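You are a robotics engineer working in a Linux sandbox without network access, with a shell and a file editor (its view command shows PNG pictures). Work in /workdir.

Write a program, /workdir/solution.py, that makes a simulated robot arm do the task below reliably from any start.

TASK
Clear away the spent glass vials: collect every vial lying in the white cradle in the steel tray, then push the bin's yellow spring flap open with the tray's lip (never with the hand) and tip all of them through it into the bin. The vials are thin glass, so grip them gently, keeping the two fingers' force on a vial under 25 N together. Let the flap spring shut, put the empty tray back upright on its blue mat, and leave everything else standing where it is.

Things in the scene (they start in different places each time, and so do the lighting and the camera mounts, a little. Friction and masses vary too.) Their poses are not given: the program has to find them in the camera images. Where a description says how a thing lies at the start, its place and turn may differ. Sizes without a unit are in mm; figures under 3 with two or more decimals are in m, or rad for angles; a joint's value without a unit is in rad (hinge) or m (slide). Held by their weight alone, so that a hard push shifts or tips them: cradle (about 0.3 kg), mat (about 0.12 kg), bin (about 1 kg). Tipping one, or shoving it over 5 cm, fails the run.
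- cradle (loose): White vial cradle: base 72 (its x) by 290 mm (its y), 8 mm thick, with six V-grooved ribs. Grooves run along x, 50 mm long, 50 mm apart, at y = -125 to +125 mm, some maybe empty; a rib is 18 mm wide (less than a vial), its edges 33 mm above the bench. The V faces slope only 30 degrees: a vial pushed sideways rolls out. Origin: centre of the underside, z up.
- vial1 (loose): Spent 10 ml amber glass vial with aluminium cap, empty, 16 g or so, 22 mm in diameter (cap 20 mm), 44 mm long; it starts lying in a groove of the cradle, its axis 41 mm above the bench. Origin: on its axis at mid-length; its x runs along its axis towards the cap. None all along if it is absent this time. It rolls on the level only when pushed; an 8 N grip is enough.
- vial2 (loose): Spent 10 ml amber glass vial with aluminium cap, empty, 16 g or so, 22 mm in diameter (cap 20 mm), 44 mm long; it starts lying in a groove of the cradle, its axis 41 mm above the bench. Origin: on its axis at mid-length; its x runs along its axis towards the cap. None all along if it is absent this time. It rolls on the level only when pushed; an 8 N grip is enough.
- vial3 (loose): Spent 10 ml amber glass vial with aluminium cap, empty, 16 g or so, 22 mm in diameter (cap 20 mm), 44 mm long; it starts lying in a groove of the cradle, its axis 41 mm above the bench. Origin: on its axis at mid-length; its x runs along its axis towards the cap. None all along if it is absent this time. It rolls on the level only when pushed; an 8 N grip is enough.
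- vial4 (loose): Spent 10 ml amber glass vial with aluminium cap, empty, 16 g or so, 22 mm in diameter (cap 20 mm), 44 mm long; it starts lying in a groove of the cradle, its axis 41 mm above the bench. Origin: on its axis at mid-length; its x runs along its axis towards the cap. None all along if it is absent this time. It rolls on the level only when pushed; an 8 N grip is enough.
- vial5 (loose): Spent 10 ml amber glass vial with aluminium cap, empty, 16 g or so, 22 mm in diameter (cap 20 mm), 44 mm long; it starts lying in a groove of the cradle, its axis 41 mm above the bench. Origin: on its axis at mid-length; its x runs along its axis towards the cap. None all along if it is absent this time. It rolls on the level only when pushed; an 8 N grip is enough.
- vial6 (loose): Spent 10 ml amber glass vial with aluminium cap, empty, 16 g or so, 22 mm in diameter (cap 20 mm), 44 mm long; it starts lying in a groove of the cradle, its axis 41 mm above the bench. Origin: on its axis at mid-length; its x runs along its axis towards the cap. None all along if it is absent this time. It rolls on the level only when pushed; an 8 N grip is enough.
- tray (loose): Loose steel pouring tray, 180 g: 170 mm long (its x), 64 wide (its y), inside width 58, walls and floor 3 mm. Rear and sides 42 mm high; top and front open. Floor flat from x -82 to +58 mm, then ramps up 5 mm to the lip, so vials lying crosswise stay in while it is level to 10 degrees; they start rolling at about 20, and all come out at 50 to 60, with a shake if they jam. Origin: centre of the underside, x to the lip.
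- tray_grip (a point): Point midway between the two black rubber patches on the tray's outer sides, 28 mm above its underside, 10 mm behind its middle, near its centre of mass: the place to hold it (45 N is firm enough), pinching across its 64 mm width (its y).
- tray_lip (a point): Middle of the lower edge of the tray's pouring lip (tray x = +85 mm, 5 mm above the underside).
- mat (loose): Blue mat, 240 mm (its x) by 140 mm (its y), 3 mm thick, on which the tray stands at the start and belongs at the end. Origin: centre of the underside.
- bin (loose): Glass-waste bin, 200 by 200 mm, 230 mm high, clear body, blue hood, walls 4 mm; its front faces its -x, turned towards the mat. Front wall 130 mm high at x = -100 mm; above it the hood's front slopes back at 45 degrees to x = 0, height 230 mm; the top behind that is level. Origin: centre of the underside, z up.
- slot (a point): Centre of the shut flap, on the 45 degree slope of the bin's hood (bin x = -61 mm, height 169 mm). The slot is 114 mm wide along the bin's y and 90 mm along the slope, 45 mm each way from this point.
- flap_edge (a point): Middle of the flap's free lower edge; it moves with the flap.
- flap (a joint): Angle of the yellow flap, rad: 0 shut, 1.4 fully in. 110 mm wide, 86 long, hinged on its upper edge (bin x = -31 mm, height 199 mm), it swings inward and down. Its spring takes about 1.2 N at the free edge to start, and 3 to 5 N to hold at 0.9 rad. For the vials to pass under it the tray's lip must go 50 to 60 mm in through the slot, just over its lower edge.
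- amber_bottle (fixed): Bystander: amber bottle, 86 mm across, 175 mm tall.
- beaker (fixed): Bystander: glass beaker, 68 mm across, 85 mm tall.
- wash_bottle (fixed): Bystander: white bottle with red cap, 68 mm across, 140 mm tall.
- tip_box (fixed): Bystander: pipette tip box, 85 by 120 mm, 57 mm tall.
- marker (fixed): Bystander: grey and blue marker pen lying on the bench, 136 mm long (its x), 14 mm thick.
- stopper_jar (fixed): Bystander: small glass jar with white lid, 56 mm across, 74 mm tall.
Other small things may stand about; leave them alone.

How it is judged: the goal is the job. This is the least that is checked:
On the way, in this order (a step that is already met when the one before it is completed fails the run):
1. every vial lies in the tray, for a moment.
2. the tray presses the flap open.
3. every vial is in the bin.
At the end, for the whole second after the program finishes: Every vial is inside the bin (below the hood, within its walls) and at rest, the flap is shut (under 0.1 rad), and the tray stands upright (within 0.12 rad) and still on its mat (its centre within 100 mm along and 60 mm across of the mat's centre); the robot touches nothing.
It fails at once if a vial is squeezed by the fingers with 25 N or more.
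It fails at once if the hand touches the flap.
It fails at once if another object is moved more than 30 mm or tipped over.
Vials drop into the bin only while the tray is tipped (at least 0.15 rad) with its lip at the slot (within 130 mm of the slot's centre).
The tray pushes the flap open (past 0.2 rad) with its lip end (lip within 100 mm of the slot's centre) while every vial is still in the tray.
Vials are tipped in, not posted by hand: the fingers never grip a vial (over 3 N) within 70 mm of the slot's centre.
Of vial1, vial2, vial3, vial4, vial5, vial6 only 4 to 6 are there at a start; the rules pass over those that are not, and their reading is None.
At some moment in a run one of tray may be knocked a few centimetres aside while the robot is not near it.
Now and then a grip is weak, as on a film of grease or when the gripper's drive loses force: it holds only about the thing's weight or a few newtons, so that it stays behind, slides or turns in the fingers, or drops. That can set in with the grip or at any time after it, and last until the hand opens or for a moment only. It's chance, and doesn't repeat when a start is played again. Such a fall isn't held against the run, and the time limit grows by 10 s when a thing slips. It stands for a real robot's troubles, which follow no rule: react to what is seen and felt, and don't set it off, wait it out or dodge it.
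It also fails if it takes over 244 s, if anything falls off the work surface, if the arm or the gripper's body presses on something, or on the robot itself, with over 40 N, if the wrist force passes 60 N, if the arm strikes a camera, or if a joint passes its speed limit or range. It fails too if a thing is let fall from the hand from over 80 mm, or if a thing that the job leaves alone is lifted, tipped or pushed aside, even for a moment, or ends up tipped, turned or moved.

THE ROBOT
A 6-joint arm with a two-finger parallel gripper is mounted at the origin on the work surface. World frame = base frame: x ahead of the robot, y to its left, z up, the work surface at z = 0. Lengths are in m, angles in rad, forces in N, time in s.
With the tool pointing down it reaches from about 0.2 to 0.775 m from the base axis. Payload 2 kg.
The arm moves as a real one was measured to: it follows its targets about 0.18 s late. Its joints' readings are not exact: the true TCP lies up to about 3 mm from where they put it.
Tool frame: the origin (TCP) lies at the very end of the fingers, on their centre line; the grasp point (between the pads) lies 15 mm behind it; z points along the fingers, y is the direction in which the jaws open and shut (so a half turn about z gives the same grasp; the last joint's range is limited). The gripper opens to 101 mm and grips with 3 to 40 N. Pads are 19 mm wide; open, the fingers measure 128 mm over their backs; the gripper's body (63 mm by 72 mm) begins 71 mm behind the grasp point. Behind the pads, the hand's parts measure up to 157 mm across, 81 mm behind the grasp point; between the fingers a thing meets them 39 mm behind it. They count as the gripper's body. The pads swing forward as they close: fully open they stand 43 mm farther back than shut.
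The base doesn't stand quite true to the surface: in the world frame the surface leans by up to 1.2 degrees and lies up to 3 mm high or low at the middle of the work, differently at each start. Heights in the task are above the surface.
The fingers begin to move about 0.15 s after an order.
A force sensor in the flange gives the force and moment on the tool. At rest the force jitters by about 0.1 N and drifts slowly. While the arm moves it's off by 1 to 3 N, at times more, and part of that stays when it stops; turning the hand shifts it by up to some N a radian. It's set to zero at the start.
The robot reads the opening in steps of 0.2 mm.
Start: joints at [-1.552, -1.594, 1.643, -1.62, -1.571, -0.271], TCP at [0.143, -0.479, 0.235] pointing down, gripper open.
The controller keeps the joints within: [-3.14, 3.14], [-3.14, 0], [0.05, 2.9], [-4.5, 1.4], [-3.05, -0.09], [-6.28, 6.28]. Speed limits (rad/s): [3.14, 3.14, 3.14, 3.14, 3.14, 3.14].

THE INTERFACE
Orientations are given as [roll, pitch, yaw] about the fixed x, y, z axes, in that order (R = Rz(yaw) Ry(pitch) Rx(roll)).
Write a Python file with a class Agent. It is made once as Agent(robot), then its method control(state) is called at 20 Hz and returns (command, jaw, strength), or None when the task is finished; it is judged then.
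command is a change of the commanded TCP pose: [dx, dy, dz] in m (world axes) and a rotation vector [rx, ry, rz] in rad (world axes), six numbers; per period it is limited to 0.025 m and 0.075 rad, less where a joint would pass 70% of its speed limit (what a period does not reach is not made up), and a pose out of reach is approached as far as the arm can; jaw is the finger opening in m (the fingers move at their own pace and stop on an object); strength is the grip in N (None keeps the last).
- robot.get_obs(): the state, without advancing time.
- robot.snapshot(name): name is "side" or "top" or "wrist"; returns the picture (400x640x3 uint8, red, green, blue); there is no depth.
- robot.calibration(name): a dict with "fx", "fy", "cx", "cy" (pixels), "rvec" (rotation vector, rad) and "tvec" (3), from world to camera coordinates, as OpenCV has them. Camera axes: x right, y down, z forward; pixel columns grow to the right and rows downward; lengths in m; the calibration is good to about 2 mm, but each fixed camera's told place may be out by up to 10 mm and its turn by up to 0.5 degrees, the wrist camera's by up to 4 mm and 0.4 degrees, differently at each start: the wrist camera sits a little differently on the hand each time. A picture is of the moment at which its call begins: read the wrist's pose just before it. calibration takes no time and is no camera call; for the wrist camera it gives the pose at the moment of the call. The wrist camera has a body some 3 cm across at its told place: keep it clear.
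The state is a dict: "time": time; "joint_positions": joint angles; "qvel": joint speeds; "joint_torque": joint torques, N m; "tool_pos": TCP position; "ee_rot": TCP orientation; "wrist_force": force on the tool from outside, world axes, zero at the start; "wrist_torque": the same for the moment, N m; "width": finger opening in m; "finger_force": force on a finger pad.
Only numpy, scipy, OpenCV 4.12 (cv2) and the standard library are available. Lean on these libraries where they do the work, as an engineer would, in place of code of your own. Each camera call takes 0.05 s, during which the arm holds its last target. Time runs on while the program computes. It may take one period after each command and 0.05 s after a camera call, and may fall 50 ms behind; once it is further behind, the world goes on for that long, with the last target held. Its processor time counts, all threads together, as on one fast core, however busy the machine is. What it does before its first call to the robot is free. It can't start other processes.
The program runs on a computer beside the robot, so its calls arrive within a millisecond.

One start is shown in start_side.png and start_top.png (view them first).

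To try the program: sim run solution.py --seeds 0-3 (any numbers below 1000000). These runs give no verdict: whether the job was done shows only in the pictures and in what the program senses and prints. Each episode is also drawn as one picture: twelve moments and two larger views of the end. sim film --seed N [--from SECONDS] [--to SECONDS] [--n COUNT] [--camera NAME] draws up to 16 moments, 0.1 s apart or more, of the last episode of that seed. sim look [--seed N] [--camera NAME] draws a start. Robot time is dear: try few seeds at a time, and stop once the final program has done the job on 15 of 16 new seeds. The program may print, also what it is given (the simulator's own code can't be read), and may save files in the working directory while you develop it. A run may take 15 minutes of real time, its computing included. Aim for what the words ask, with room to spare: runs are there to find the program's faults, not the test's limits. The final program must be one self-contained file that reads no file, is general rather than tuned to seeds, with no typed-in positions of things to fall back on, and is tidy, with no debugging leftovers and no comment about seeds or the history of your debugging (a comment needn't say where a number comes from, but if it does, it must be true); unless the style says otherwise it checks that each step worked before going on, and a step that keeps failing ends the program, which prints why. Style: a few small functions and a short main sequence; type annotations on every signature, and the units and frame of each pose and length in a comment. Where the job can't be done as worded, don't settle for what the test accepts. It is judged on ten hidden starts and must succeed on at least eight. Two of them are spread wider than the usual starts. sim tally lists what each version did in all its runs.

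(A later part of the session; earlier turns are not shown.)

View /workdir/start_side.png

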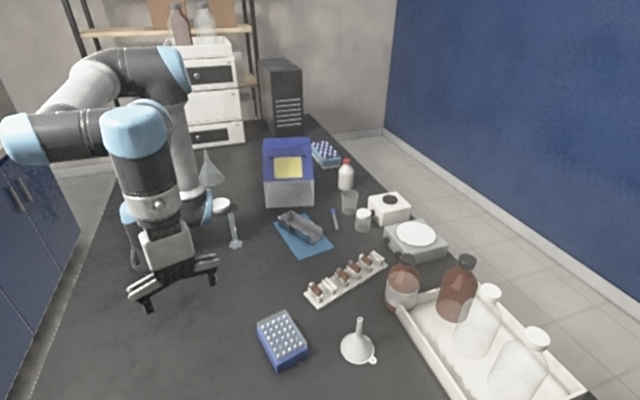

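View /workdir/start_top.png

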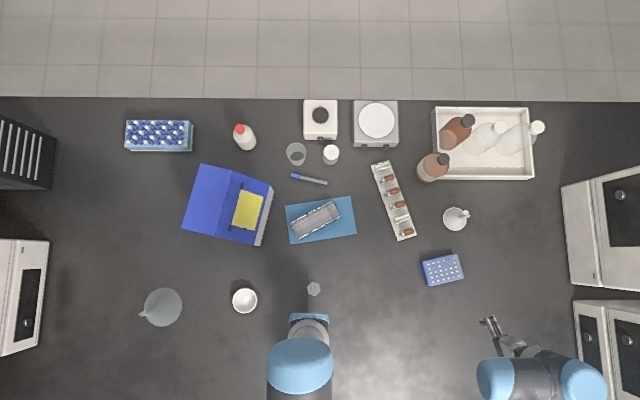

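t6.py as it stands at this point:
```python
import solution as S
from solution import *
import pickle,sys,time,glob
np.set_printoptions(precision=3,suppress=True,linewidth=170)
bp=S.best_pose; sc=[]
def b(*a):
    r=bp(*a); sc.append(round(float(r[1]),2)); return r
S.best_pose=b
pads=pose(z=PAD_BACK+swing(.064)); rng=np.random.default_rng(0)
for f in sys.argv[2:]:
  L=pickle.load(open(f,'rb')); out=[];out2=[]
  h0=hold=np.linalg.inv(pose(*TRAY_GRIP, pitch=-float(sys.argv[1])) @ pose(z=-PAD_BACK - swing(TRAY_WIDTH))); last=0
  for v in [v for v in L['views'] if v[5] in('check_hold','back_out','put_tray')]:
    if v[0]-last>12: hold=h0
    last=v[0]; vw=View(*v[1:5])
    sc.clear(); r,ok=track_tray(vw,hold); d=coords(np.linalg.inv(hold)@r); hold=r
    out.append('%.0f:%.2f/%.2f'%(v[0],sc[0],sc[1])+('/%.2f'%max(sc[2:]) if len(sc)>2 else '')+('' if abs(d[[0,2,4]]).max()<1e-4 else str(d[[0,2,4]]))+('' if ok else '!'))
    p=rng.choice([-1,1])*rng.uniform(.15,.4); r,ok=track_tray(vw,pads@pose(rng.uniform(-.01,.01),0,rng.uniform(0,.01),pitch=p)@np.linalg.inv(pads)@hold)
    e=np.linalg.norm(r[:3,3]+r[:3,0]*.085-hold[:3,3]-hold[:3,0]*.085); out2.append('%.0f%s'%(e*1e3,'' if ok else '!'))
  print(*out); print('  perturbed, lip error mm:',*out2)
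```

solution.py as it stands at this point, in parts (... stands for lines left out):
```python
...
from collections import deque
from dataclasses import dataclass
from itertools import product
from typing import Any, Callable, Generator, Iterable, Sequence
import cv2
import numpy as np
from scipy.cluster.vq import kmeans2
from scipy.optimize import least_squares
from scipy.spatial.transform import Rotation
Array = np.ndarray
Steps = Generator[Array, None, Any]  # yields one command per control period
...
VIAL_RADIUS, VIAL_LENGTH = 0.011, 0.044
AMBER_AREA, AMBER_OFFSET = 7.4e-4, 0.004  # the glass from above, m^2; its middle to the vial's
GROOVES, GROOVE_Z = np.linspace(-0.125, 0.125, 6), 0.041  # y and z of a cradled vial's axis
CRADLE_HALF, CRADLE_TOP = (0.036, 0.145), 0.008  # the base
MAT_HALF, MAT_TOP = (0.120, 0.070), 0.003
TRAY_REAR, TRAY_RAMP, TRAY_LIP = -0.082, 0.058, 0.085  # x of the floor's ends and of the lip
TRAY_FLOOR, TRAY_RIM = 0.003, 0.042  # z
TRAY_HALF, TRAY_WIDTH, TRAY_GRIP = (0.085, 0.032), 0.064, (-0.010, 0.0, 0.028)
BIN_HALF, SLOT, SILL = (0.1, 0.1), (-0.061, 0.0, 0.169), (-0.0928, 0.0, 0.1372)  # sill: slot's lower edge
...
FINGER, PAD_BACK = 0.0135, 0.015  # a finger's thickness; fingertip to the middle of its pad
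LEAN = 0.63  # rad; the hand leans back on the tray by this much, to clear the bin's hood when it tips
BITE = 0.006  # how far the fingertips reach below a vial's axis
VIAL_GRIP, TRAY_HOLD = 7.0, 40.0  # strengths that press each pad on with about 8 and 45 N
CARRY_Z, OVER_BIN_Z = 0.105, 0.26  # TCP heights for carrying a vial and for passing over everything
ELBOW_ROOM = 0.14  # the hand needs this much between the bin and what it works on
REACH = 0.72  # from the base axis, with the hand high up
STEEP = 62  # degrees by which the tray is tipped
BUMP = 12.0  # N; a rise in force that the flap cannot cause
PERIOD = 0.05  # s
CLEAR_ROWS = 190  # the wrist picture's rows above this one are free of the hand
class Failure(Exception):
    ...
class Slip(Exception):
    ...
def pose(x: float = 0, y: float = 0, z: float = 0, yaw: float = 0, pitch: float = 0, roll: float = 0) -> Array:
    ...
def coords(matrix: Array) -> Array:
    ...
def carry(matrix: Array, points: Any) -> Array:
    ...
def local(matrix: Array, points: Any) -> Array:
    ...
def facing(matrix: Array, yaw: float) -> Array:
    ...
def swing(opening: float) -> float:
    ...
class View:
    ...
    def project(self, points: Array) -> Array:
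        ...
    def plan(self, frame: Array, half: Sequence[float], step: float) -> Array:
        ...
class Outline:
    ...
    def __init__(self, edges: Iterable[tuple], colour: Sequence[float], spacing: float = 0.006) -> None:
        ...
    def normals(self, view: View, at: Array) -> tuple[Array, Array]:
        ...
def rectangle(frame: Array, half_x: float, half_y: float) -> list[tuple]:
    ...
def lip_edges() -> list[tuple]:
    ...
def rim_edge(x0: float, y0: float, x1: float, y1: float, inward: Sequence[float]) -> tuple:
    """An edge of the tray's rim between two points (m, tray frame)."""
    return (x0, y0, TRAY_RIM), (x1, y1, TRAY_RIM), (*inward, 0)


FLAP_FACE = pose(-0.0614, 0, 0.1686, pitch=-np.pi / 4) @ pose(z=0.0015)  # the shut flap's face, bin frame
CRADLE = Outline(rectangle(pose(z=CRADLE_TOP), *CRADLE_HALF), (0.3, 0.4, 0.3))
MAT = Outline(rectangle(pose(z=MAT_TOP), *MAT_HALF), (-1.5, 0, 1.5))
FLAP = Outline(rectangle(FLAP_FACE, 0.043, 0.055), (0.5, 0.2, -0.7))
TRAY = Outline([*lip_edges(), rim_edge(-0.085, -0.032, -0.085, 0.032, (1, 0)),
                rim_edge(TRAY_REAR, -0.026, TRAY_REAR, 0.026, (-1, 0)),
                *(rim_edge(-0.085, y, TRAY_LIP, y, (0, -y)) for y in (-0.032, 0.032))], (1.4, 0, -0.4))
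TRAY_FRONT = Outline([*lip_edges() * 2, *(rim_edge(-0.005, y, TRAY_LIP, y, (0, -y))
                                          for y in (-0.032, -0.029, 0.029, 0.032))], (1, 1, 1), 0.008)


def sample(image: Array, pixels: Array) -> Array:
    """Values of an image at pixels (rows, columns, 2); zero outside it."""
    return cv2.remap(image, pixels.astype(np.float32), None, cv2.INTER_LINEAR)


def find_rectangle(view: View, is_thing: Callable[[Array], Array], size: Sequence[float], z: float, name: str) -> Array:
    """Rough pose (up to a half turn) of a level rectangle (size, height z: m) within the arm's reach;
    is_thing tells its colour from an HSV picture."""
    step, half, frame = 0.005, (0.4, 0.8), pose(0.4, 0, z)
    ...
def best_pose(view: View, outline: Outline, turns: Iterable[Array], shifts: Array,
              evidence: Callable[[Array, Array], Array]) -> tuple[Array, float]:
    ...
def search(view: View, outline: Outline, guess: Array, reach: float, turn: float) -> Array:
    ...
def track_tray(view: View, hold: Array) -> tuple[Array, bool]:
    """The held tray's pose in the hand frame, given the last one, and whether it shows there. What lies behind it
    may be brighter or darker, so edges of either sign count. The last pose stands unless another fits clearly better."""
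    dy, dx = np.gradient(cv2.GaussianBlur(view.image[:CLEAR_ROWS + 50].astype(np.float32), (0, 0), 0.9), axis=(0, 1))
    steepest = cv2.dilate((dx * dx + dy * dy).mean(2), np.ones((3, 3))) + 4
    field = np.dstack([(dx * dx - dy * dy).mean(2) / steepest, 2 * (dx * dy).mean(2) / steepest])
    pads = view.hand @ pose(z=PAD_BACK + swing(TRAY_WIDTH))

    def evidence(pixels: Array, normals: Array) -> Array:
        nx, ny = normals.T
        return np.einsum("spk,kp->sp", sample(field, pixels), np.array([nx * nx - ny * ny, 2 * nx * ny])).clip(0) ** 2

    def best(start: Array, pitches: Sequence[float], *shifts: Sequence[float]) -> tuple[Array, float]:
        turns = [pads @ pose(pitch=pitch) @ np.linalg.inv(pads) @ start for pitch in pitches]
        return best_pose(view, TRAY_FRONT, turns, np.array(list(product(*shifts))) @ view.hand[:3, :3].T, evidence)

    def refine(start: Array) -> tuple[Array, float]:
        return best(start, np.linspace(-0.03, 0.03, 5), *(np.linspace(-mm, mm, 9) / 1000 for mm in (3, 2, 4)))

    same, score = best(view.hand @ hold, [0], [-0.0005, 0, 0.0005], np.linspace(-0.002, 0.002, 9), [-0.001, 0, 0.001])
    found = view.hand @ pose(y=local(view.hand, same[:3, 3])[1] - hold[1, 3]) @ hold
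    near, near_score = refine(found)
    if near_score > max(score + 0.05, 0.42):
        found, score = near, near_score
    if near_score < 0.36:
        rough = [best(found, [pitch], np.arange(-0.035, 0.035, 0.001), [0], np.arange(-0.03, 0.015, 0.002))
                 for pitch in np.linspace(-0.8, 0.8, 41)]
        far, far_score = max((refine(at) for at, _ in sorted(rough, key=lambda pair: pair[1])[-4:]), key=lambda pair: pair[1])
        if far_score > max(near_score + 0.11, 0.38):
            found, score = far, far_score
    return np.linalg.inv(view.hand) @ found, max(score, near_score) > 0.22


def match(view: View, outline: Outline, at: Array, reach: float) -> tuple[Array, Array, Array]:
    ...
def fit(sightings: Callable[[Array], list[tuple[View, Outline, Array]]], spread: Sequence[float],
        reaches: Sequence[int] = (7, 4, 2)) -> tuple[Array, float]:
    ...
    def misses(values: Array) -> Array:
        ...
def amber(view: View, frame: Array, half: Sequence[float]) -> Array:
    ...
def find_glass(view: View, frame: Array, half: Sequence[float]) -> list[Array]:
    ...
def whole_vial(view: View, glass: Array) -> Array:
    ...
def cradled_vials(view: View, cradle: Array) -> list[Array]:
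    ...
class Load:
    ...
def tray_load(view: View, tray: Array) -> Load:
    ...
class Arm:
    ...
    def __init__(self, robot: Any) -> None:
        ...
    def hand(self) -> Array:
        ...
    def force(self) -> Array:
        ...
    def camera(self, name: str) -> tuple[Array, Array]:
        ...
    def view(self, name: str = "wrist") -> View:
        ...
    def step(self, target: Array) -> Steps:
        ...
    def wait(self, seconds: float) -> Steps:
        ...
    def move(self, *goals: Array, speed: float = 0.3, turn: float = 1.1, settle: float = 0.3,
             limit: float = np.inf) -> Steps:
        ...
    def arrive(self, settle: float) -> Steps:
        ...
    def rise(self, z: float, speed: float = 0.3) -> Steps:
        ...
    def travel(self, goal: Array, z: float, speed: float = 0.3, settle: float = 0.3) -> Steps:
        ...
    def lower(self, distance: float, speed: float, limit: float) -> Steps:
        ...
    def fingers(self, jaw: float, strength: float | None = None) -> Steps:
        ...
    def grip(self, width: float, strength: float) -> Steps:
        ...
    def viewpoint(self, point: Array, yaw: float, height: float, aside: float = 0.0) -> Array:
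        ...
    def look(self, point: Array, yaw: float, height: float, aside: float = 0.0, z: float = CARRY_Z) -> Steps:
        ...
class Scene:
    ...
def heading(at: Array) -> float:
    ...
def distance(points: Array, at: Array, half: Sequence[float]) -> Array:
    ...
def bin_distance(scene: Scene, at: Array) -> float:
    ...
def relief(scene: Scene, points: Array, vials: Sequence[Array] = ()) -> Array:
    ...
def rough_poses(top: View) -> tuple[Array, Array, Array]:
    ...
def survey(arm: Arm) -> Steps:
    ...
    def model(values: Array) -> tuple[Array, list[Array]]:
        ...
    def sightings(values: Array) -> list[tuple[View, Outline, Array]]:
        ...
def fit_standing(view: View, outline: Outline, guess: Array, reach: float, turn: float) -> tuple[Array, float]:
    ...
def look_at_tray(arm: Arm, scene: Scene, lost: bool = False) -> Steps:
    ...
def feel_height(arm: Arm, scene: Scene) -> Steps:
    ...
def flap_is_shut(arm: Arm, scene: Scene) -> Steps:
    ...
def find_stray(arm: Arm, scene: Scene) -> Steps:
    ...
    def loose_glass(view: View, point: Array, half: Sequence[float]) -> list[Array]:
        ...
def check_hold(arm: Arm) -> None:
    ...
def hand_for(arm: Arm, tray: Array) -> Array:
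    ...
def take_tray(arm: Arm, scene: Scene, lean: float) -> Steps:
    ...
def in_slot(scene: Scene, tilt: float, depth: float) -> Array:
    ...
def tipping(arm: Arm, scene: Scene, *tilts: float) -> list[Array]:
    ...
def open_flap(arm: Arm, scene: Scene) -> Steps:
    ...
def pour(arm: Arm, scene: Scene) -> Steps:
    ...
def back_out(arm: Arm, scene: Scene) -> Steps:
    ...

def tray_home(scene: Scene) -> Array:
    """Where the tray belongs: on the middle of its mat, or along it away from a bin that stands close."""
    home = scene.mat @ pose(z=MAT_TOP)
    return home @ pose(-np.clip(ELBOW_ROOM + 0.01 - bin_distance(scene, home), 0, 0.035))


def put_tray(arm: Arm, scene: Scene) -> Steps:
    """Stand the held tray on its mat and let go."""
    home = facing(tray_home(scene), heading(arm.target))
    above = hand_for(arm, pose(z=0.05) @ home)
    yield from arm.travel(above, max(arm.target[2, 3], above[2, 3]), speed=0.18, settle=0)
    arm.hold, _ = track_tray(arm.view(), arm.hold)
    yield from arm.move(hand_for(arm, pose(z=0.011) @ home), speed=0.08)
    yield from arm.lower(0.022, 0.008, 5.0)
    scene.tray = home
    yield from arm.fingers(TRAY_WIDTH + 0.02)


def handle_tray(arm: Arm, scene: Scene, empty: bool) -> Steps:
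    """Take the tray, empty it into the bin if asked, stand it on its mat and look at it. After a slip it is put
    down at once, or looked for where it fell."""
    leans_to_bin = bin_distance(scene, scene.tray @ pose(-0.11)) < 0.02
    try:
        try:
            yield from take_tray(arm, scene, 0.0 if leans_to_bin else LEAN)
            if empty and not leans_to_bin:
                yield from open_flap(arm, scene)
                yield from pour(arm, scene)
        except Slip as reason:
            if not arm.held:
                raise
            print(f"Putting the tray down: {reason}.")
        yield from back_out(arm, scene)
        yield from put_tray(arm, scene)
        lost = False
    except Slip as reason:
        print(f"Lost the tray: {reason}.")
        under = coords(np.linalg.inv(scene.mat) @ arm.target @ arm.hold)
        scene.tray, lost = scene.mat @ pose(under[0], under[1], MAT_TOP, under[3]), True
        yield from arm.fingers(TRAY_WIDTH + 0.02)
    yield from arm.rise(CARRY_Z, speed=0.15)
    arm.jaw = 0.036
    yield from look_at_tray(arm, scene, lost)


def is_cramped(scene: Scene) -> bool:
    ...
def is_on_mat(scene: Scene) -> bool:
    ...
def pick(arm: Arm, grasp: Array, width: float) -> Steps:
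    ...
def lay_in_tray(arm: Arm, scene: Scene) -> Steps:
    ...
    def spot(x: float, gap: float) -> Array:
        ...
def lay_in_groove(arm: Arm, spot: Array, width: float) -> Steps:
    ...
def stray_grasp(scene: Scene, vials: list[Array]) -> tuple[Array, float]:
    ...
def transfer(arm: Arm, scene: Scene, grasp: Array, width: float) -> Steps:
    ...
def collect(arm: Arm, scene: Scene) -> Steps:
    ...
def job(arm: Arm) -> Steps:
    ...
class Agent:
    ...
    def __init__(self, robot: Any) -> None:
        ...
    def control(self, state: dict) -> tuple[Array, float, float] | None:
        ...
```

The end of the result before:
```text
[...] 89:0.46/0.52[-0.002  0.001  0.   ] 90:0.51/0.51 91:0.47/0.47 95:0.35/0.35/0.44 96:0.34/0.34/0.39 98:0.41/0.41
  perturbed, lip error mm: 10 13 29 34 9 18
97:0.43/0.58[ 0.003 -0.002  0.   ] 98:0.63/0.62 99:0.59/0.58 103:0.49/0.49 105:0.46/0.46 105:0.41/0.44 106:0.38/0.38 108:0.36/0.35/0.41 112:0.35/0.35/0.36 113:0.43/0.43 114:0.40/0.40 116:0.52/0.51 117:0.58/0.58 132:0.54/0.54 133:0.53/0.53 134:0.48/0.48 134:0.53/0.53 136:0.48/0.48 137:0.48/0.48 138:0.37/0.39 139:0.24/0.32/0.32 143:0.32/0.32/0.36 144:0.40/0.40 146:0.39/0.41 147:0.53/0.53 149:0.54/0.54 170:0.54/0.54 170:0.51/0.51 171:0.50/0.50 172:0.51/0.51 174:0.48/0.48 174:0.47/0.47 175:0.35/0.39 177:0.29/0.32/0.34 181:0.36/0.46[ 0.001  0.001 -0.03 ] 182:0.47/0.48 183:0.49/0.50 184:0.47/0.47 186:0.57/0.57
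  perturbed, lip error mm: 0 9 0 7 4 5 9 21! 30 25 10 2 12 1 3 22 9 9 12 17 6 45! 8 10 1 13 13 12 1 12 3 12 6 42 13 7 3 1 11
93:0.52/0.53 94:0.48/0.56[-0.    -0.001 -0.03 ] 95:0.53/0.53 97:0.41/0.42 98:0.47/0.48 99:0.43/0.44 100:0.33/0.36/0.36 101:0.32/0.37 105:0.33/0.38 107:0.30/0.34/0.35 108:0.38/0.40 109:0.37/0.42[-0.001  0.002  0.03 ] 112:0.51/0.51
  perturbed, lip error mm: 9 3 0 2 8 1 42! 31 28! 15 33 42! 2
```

```bash
cd /workdir; cat > t7.py <<'E'
import solution as S
from solution import *
import pickle,sys,time,glob
from multiprocessing import Pool
pads=pose(z=PAD_BACK+swing(.064))
h0=np.linalg.inv(pose(*TRAY_GRIP, pitch=-.58) @ pose(z=-PAD_BACK - swing(TRAY_WIDTH)))
D=[]
for f in 'd/run_0586cb7a.pk d/run_05813174.pk d/run_052f3357.pk d/run_053a88f7.pk'.split():
  L=pickle.load(open(f,'rb')); last=0
  for v in [v for v in L['views'] if v[5] in('check_hold','back_out','put_tray')]:
    if v[0]-last>12: hold=h0
    last=v[0]; vw=View(*v[1:5]); hold,_=track_tray(vw,hold); D.append((vw,hold))
D=D[::2]
def run(a):
    nl,nt,p,x0=a
    tips=[rim_edge(TRAY_LIP,y-.001,TRAY_LIP,y+.001,(-1,0)) for y in(-.0305,.0305)]
    O=Outline([*lip_edges()*nl,*tips*nt,*(rim_edge(x0,y,TRAY_LIP,y,(0,-y)) for y in (-0.032, -0.029, 0.029, 0.032))],(1,1,1),.008)
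    rng=np.random.default_rng(0); R=[]
    for view,hold in D:
        dy, dx = np.gradient(cv2.GaussianBlur(view.image[:CLEAR_ROWS + 50].astype(np.float32), (0, 0), 0.9), axis=(0, 1))
        st = cv2.dilate((dx * dx + dy * dy).mean(2), np.ones((3, 3))) + p
        field = np.dstack([(dx * dx - dy * dy).mean(2) / st, 2 * (dx * dy).mean(2) / st]); P=view.hand@pads
        def ev(pixels,normals):
            nx, ny = normals.T
            return np.einsum("spk,kp->sp", sample(field, pixels), np.array([nx * nx - ny * ny, 2 * nx * ny])).clip(0) ** 2
        def best(start,pitches,*sh):
            return best_pose(view,O,[P@pose(pitch=q)@np.linalg.inv(P)@start for q in pitches],np.array(list(product(*sh)))@view.hand[:3,:3].T,ev)
        ref=lambda s:best(s, np.linspace(-0.03, 0.03, 5), *(np.linspace(-mm, mm, 9) / 1000 for mm in (3, 2, 4)))
        t=ref(view.hand@hold)[1]
        w=view.hand@pads@pose(rng.uniform(-.01,.01),0,rng.uniform(0,.01),pitch=rng.choice([-1,1])*rng.uniform(.15,.4))@np.linalg.inv(pads)@hold
        n=ref(w)[1]
        rough=[best(w,[q],np.arange(-0.035, 0.035, 0.001), [0], np.arange(-0.03, 0.015, 0.002)) for q in np.linspace(-.8,.8,41)]
        far,fs=max((ref(ref(at)[0]) for at,_ in sorted(rough,key=lambda x:x[1])[-4:]),key=lambda x:x[1])
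        e=np.linalg.inv(view.hand@hold)@far
        R.append((t,n,fs,np.linalg.norm(carry(e,(.085,0,0))-(.085,0,0)),abs(coords(e)[4])))
    R=np.array(R); pc=lambda x:np.percentile(x,[0,10,50,90,100]).round(2)
    return f'{a} true {pc(R[:,0])} far-true {pc(R[:,2]-R[:,0])} far-wrong {pc(R[:,2]-R[:,1])} lip>5mm {(R[:,3]>.005).mean():.2f} pitch>.1 {(R[:,4]>.1).mean():.2f}'
with Pool(4) as p:
    for r in p.map(run,[(2,0,4,-.005),(2,3,4,-.005),(3,3,4,-.005),(2,3,1.5,-.005),(2,3,10,-.005),(2,6,4,-.005),(3,5,2,-.005),(1,3,2,-.005)]): print(r)
E
OMP_NUM_THREADS=1 OPENBLAS_NUM_THREADS=1 timeout 900 python3 t7.py
```

```text
(2, 0, 4, -0.005) true [0.32 0.36 0.48 0.55 0.62] far-true [-0.02 -0.01  0.01  0.02  0.15] far-wrong [0.07 0.16 0.27 0.37 0.45] lip>5mm 0.20 pitch>.1 0.05
(2, 3, 4, -0.005) true [0.31 0.34 0.46 0.55 0.61] far-true [-0.03 -0.01  0.    0.02  0.16] far-wrong [0.09 0.16 0.26 0.38 0.43] lip>5mm 0.09 pitch>.1 0.05
(3, 3, 4, -0.005) true [0.28 0.33 0.47 0.55 0.6 ] far-true [-0.02 -0.01  0.    0.07  0.2 ] far-wrong [0.09 0.14 0.27 0.38 0.45] lip>5mm 0.18 pitch>.1 0.07
(2, 3, 1.5, -0.005) true [0.33 0.36 0.48 0.56 0.62] far-true [-0.03 -0.01  0.    0.03  0.18] far-wrong [0.09 0.14 0.26 0.39 0.43] lip>5mm 0.09 pitch>.1 0.02
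(2, 3, 10, -0.005) true [0.27 0.31 0.43 0.53 0.59] far-true [-0.03 -0.01  0.    0.02  0.15] far-wrong [0.09 0.16 0.26 0.36 0.42] lip>5mm 0.09 pitch>.1 0.05
(2, 6, 4, -0.005) true [0.32 0.34 0.45 0.56 0.6 ] far-true [-0.03 -0.01  0.    0.04  0.18] far-wrong [0.11 0.16 0.28 0.38 0.43] lip>5mm 0.09 pitch>.1 0.05
(3, 5, 2, -0.005) true [0.31 0.34 0.47 0.57 0.62] far-true [-0.03 -0.02  0.    0.06  0.21] far-wrong [0.09 0.14 0.28 0.4  0.44] lip>5mm 0.18 pitch>.1 0.09
(1, 3, 2, -0.005) true [0.36 0.39 0.47 0.56 0.63] far-true [-0.03 -0.01  0.01  0.02  0.17] far-wrong [0.1  0.18 0.27 0.37 0.42] lip>5mm 0.05 pitch>.1 0.00
```

```bash
cd /workdir; python3 - <<'E'
s=open('solution.py').read()
def cut(a,b,new):
    global s
    i=s.index(a); j=s.index(b,i) if b else len(s); s=s[:i]+new+s[j:]
def rep(a,b):
    global s
    assert s.count(a)==1,(a,s.count(a)); s=s.replace(a,b)
cut("TRAY_FRONT =","\n\n\ndef sample",'''TRAY_FRONT = Outline([*lip_edges(), *(rim_edge(TRAY_LIP, y - 0.001, TRAY_LIP, y + 0.001, (-1, 0)) for y in (-0.0305, 0.0305) * 3),
                      *(rim_edge(-0.005, y, TRAY_LIP, y, (0, -y)) for y in (-0.032, -0.029, 0.029, 0.032))], (1, 1, 1), 0.008)''')
rep("np.ones((3, 3))) + 4","np.ones((3, 3))) + 2")
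rep("near_score < 0.36","near_score < 0.4")
rep("(refine(at) for at","(refine(refine(at)[0]) for at")
rep("max(near_score + 0.11, 0.38)","max(near_score + 0.1, 0.37)")
rep("near_score) > 0.22","near_score) > 0.26")
rep('''def put_tray(arm: Arm, scene: Scene) -> Steps:
    """Stand the held tray on its mat and let go."""''','''def put_tray(arm: Arm, scene: Scene, doubt: float) -> Steps:
    """Stand the held tray on its mat, feeling for it over the last doubt (m), and let go."""''')
rep("pose(z=0.011) @ home), speed=0.08)\n    yield from arm.lower(0.022, 0.008, 5.0)","pose(z=doubt) @ home), speed=0.08)\n    yield from arm.lower(doubt + 0.01, 0.008, 5.0)")
rep("yield from put_tray(arm, scene)","yield from put_tray(arm, scene, doubt)")
rep('''            print(f"Putting the tray down: {reason}.")
''','''            print(f"Putting the tray down: {reason}.")
            doubt = 0.02
''')
rep('''@ pose(-0.11)) < 0.02
''','''@ pose(-0.11)) < 0.02
    doubt = 0.008
''')
open('solution.py','w').write(s)
E
OMP_NUM_THREADS=1 python3 t6.py .58 d/run_0586cb7a.pk d/run_05813174.pk d/run_052f3357.pk d/run_053a88f7.pk; mkdir -p old; mv d/run_* old/
cat solution.py hook.py > dev.py; sim run dev.py --seeds 5 | grep -v 'look_at_tray.*[0-9], 0.[0-9]*\])$'; sim run dev.py --seeds 18-19| grep -v 'look_at_tray.*[0-9], 0.[0-9]*\])$'
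```

```text
71:0.40/0.64[ 0.003 -0.003  0.   ] 72:0.65/0.65 73:0.40/0.58[-0.001 -0.001  0.015] 73:0.60/0.60 74:0.60/0.60 89:0.40/0.67[ 0.003 -0.003  0.   ] 90:0.63/0.63 91:0.65/0.65 95:0.51/0.51 96:0.43/0.41 97:0.46/0.46 98:0.39/0.37/0.41 99:0.39/0.38/0.42 100:0.41/0.39/0.41 101:0.51/0.51 103:0.52/0.53 118:0.52/0.52 118:0.50/0.50 119:0.50/0.50 120:0.51/0.51 122:0.46/0.45 123:0.47/0.47 124:0.41/0.43 125:0.45/0.47 129:0.52/0.52 130:0.45/0.43 131:0.46/0.45 132:0.53/0.53 134:0.49/0.50
  perturbed, lip error mm: 9 0 0 0 0 9 0 10 0 3 1 6 6 0 0 0 1 8 0 10 1 2 7 2 9 2 1 1 1
89:0.39/0.44[ 0.001 -0.004  0.03 ] 90:0.51/0.60[ 0.002 -0.003 -0.03 ] 91:0.51/0.51 95:0.53/0.53 96:0.53/0.53 98:0.57/0.57
  perturbed, lip error mm: 2 1 10 1 10 1
97:0.50/0.61[ 0.002 -0.002 -0.015] 98:0.64/0.64 99:0.58/0.58 103:0.48/0.50 105:0.47/0.47 105:0.44/0.43 106:0.39/0.42 108:0.41/0.43 112:0.39/0.41 113:0.46/0.48 114:0.43/0.44 116:0.47/0.48 117:0.56/0.56 132:0.54/0.54 133:0.51/0.51 134:0.46/0.46 134:0.48/0.47 136:0.48/0.46 137:0.48/0.48 138:0.41/0.40 139:0.34/0.33/0.33 143:0.38/0.39/0.37 144:0.44/0.44 146:0.43/0.43 147:0.48/0.48 149:0.55/0.55 170:0.53/0.53 170:0.47/0.46 171:0.47/0.46 172:0.45/0.45 174:0.46/0.46 174:0.45/0.45 175:0.40/0.40 177:0.36/0.36/0.36 181:0.34/0.45[ 0.     0.001 -0.015] 182:0.46/0.47 183:0.46/0.48 184:0.43/0.44 186:0.47/0.56[ 0.002 -0.003 -0.03 ]
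  perturbed, lip error mm: 1 10 1 8 2 2 7 10 10 7 2 16 1 0 0 22 7 0 12 1 6 45! 9 9 3 12 13 12 0 2 1 12 2 42! 7 8 10 1 0
93:0.50/0.53 94:0.49/0.54[-0.    -0.    -0.015] 95:0.50/0.50 97:0.44/0.44 98:0.48/0.48 99:0.45/0.45 100:0.40/0.39/0.40 101:0.47/0.47 105:0.36/0.40 107:0.38/0.39/0.39 108:0.43/0.40 109:0.40/0.43 112:0.51/0.50
  perturbed, lip error mm: 2 1 1 1 0 2 42! 12 8 2 1 2 2
seed 5: ran (152.14 s, 2.64 s of it while the program computed)
  peaks (forces smoothed over 0.04 s; joint_speed as a share of its limit): {'wrist_N': 14.35, 'joint_speed': 0.51}
  printed:
      14.2 survey (array([ 0.0809, -0.0091,  0.1726]), array([ 0.5772, -0.1366, -0.0037,  1.5409, -0.0254, -0.0144]), array([ 0.4737,  0.121 ,  0.0012,  1.3953, -0.0272, -0.0106]), array([ 0.5869,  0.3654,  0.009 ,  1.2071, -0.0287, -0.0053]))
      19.8 feel_height 0.1737
      22.3 cradled_vials [[-0.0035, -0.0035, -0.0015, -0.0015, -0.0005, 0.0], [-0.125, -0.075, -0.025, 0.025, 0.075, 0.125]]
      91.4 cradled_vials []
     114.2 hold changed [-0.0017 -0.     -0.0011  0.      0.015  -0.    ] True
     138.8 cradled_vials []
     147.7 find_stray []
     148.8 flap_is_shut (np.True_, array([0.5904, 0.3736, 1.2074]), 1.0)
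    The tray is empty on its mat, the flap is shut and no vial is left in sight.
    d/run_052f3357.pk
seed 5 drawn, picture: /workdir/pics/film_8_5.png
1 run
seed 18: ran (162.55 s, 5.05 s of it while the program computed)
  peaks (forces smoothed over 0.04 s; joint_speed as a share of its limit): {'wrist_N': 14.55, 'joint_speed': 0.45}
  printed:
      14.4 survey (array([ 0.0853, -0.009 ,  0.1687]), array([ 0.5142, -0.2646,  0.0011,  0.9086, -0.0044,  0.0064]), array([ 0.5675,  0.0709,  0.0035,  1.6069, -0.0075,  0.0021]), array([ 0.4898,  0.4602,  0.0065,  1.2972, -0.0065,  0.0042]))
      20.2 feel_height 0.1693
      22.4 cradled_vials [[0.0, -0.0015, 0.0, 0.0, -0.0035, 0.0], [-0.125, -0.075, -0.025, 0.025, 0.075, 0.125]]
      87.0 cradled_vials []
      92.5 take_tray SLIP the hand landed on something
    Lost the tray: the hand landed on something.
      99.4 cradled_vials []
     105.0 take_tray SLIP the hand landed on something
    Lost the tray: the hand landed on something.
     111.9 cradled_vials []
     117.4 take_tray SLIP the hand landed on something
    Lost the tray: the hand landed on something.
     124.1 cradled_vials []
     129.6 take_tray SLIP the hand landed on something
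    Lost the tray: the hand landed on something.
     136.5 cradled_vials []
     141.9 take_tray SLIP the hand landed on something
    Lost the tray: the hand landed on something.
     148.8 cradled_vials []
     154.2 take_tray SLIP the hand landed on something
    Lost the tray: the hand landed on something.
     161.2 cradled_vials []
    Stopped: the tray keeps slipping, the vials stay in it or the flap stays open
    d/run_053a88f7.pk
seed 19: ran (130.66 s, 2.31 s of it while the program computed)
  peaks (forces smoothed over 0.04 s; joint_speed as a share of its limit): {'wrist_N': 11.53, 'joint_speed': 0.57}
  printed:
      14.3 survey (array([ 0.0837, -0.0119,  0.1709]), array([ 0.5246, -0.1675, -0.0029,  1.0762, -0.0145,  0.0078]), array([ 0.5024,  0.1222,  0.0019,  1.6306, -0.0164, -0.0011]), array([ 0.4675,  0.4184,  0.0067,  1.3748, -0.0162,  0.0031]))
      19.9 feel_height 0.172
      22.0 cradled_vials [[-0.002, -0.0015, -0.0035, 0.0], [-0.125, -0.025, 0.075, 0.125]]
      62.8 cradled_vials []
      72.5 hold changed [-0.0002  0.      0.0002 -0.      0.03    0.    ] True
      74.6 hold changed [ 0.0063  0.0015 -0.0051  0.     -0.14    0.    ] True
      76.3 hold changed [-0.0023 -0.0015  0.0031  0.     -0.03    0.    ] True
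      76.3 pour SLIP the tray moved in the fingers
    Putting the tray down: the tray moved in the fingers.
      78.6 hold changed [ 0.0007 -0.      0.0029 -0.      0.03    0.    ] True
      80.0 hold changed [-0.0018 -0.     -0.0012  0.     -0.03    0.    ] True
      89.1 cradled_vials []
      96.0 hold changed [-0.0014  0.001  -0.0012  0.     -0.015  -0.    ] True
     108.0 hold changed [-0.001   0.     -0.0027  0.      0.03    0.    ] True
     109.9 hold changed [-0.001  -0.0005  0.0023  0.      0.03    0.    ] True
     120.4 cradled_vials []
     126.2 find_stray []
     127.3 flap_is_shut (np.True_, array([0.4684, 0.4226, 1.3798]), 1.0)
    The tray is empty on its mat, the flap is shut and no vial is left in sight.
    d/run_054c400f.pk
seed 18 drawn, picture: /workdir/pics/film_10_18.png
seed 19 drawn, picture: /workdir/pics/film_10_19.png
2 run
```

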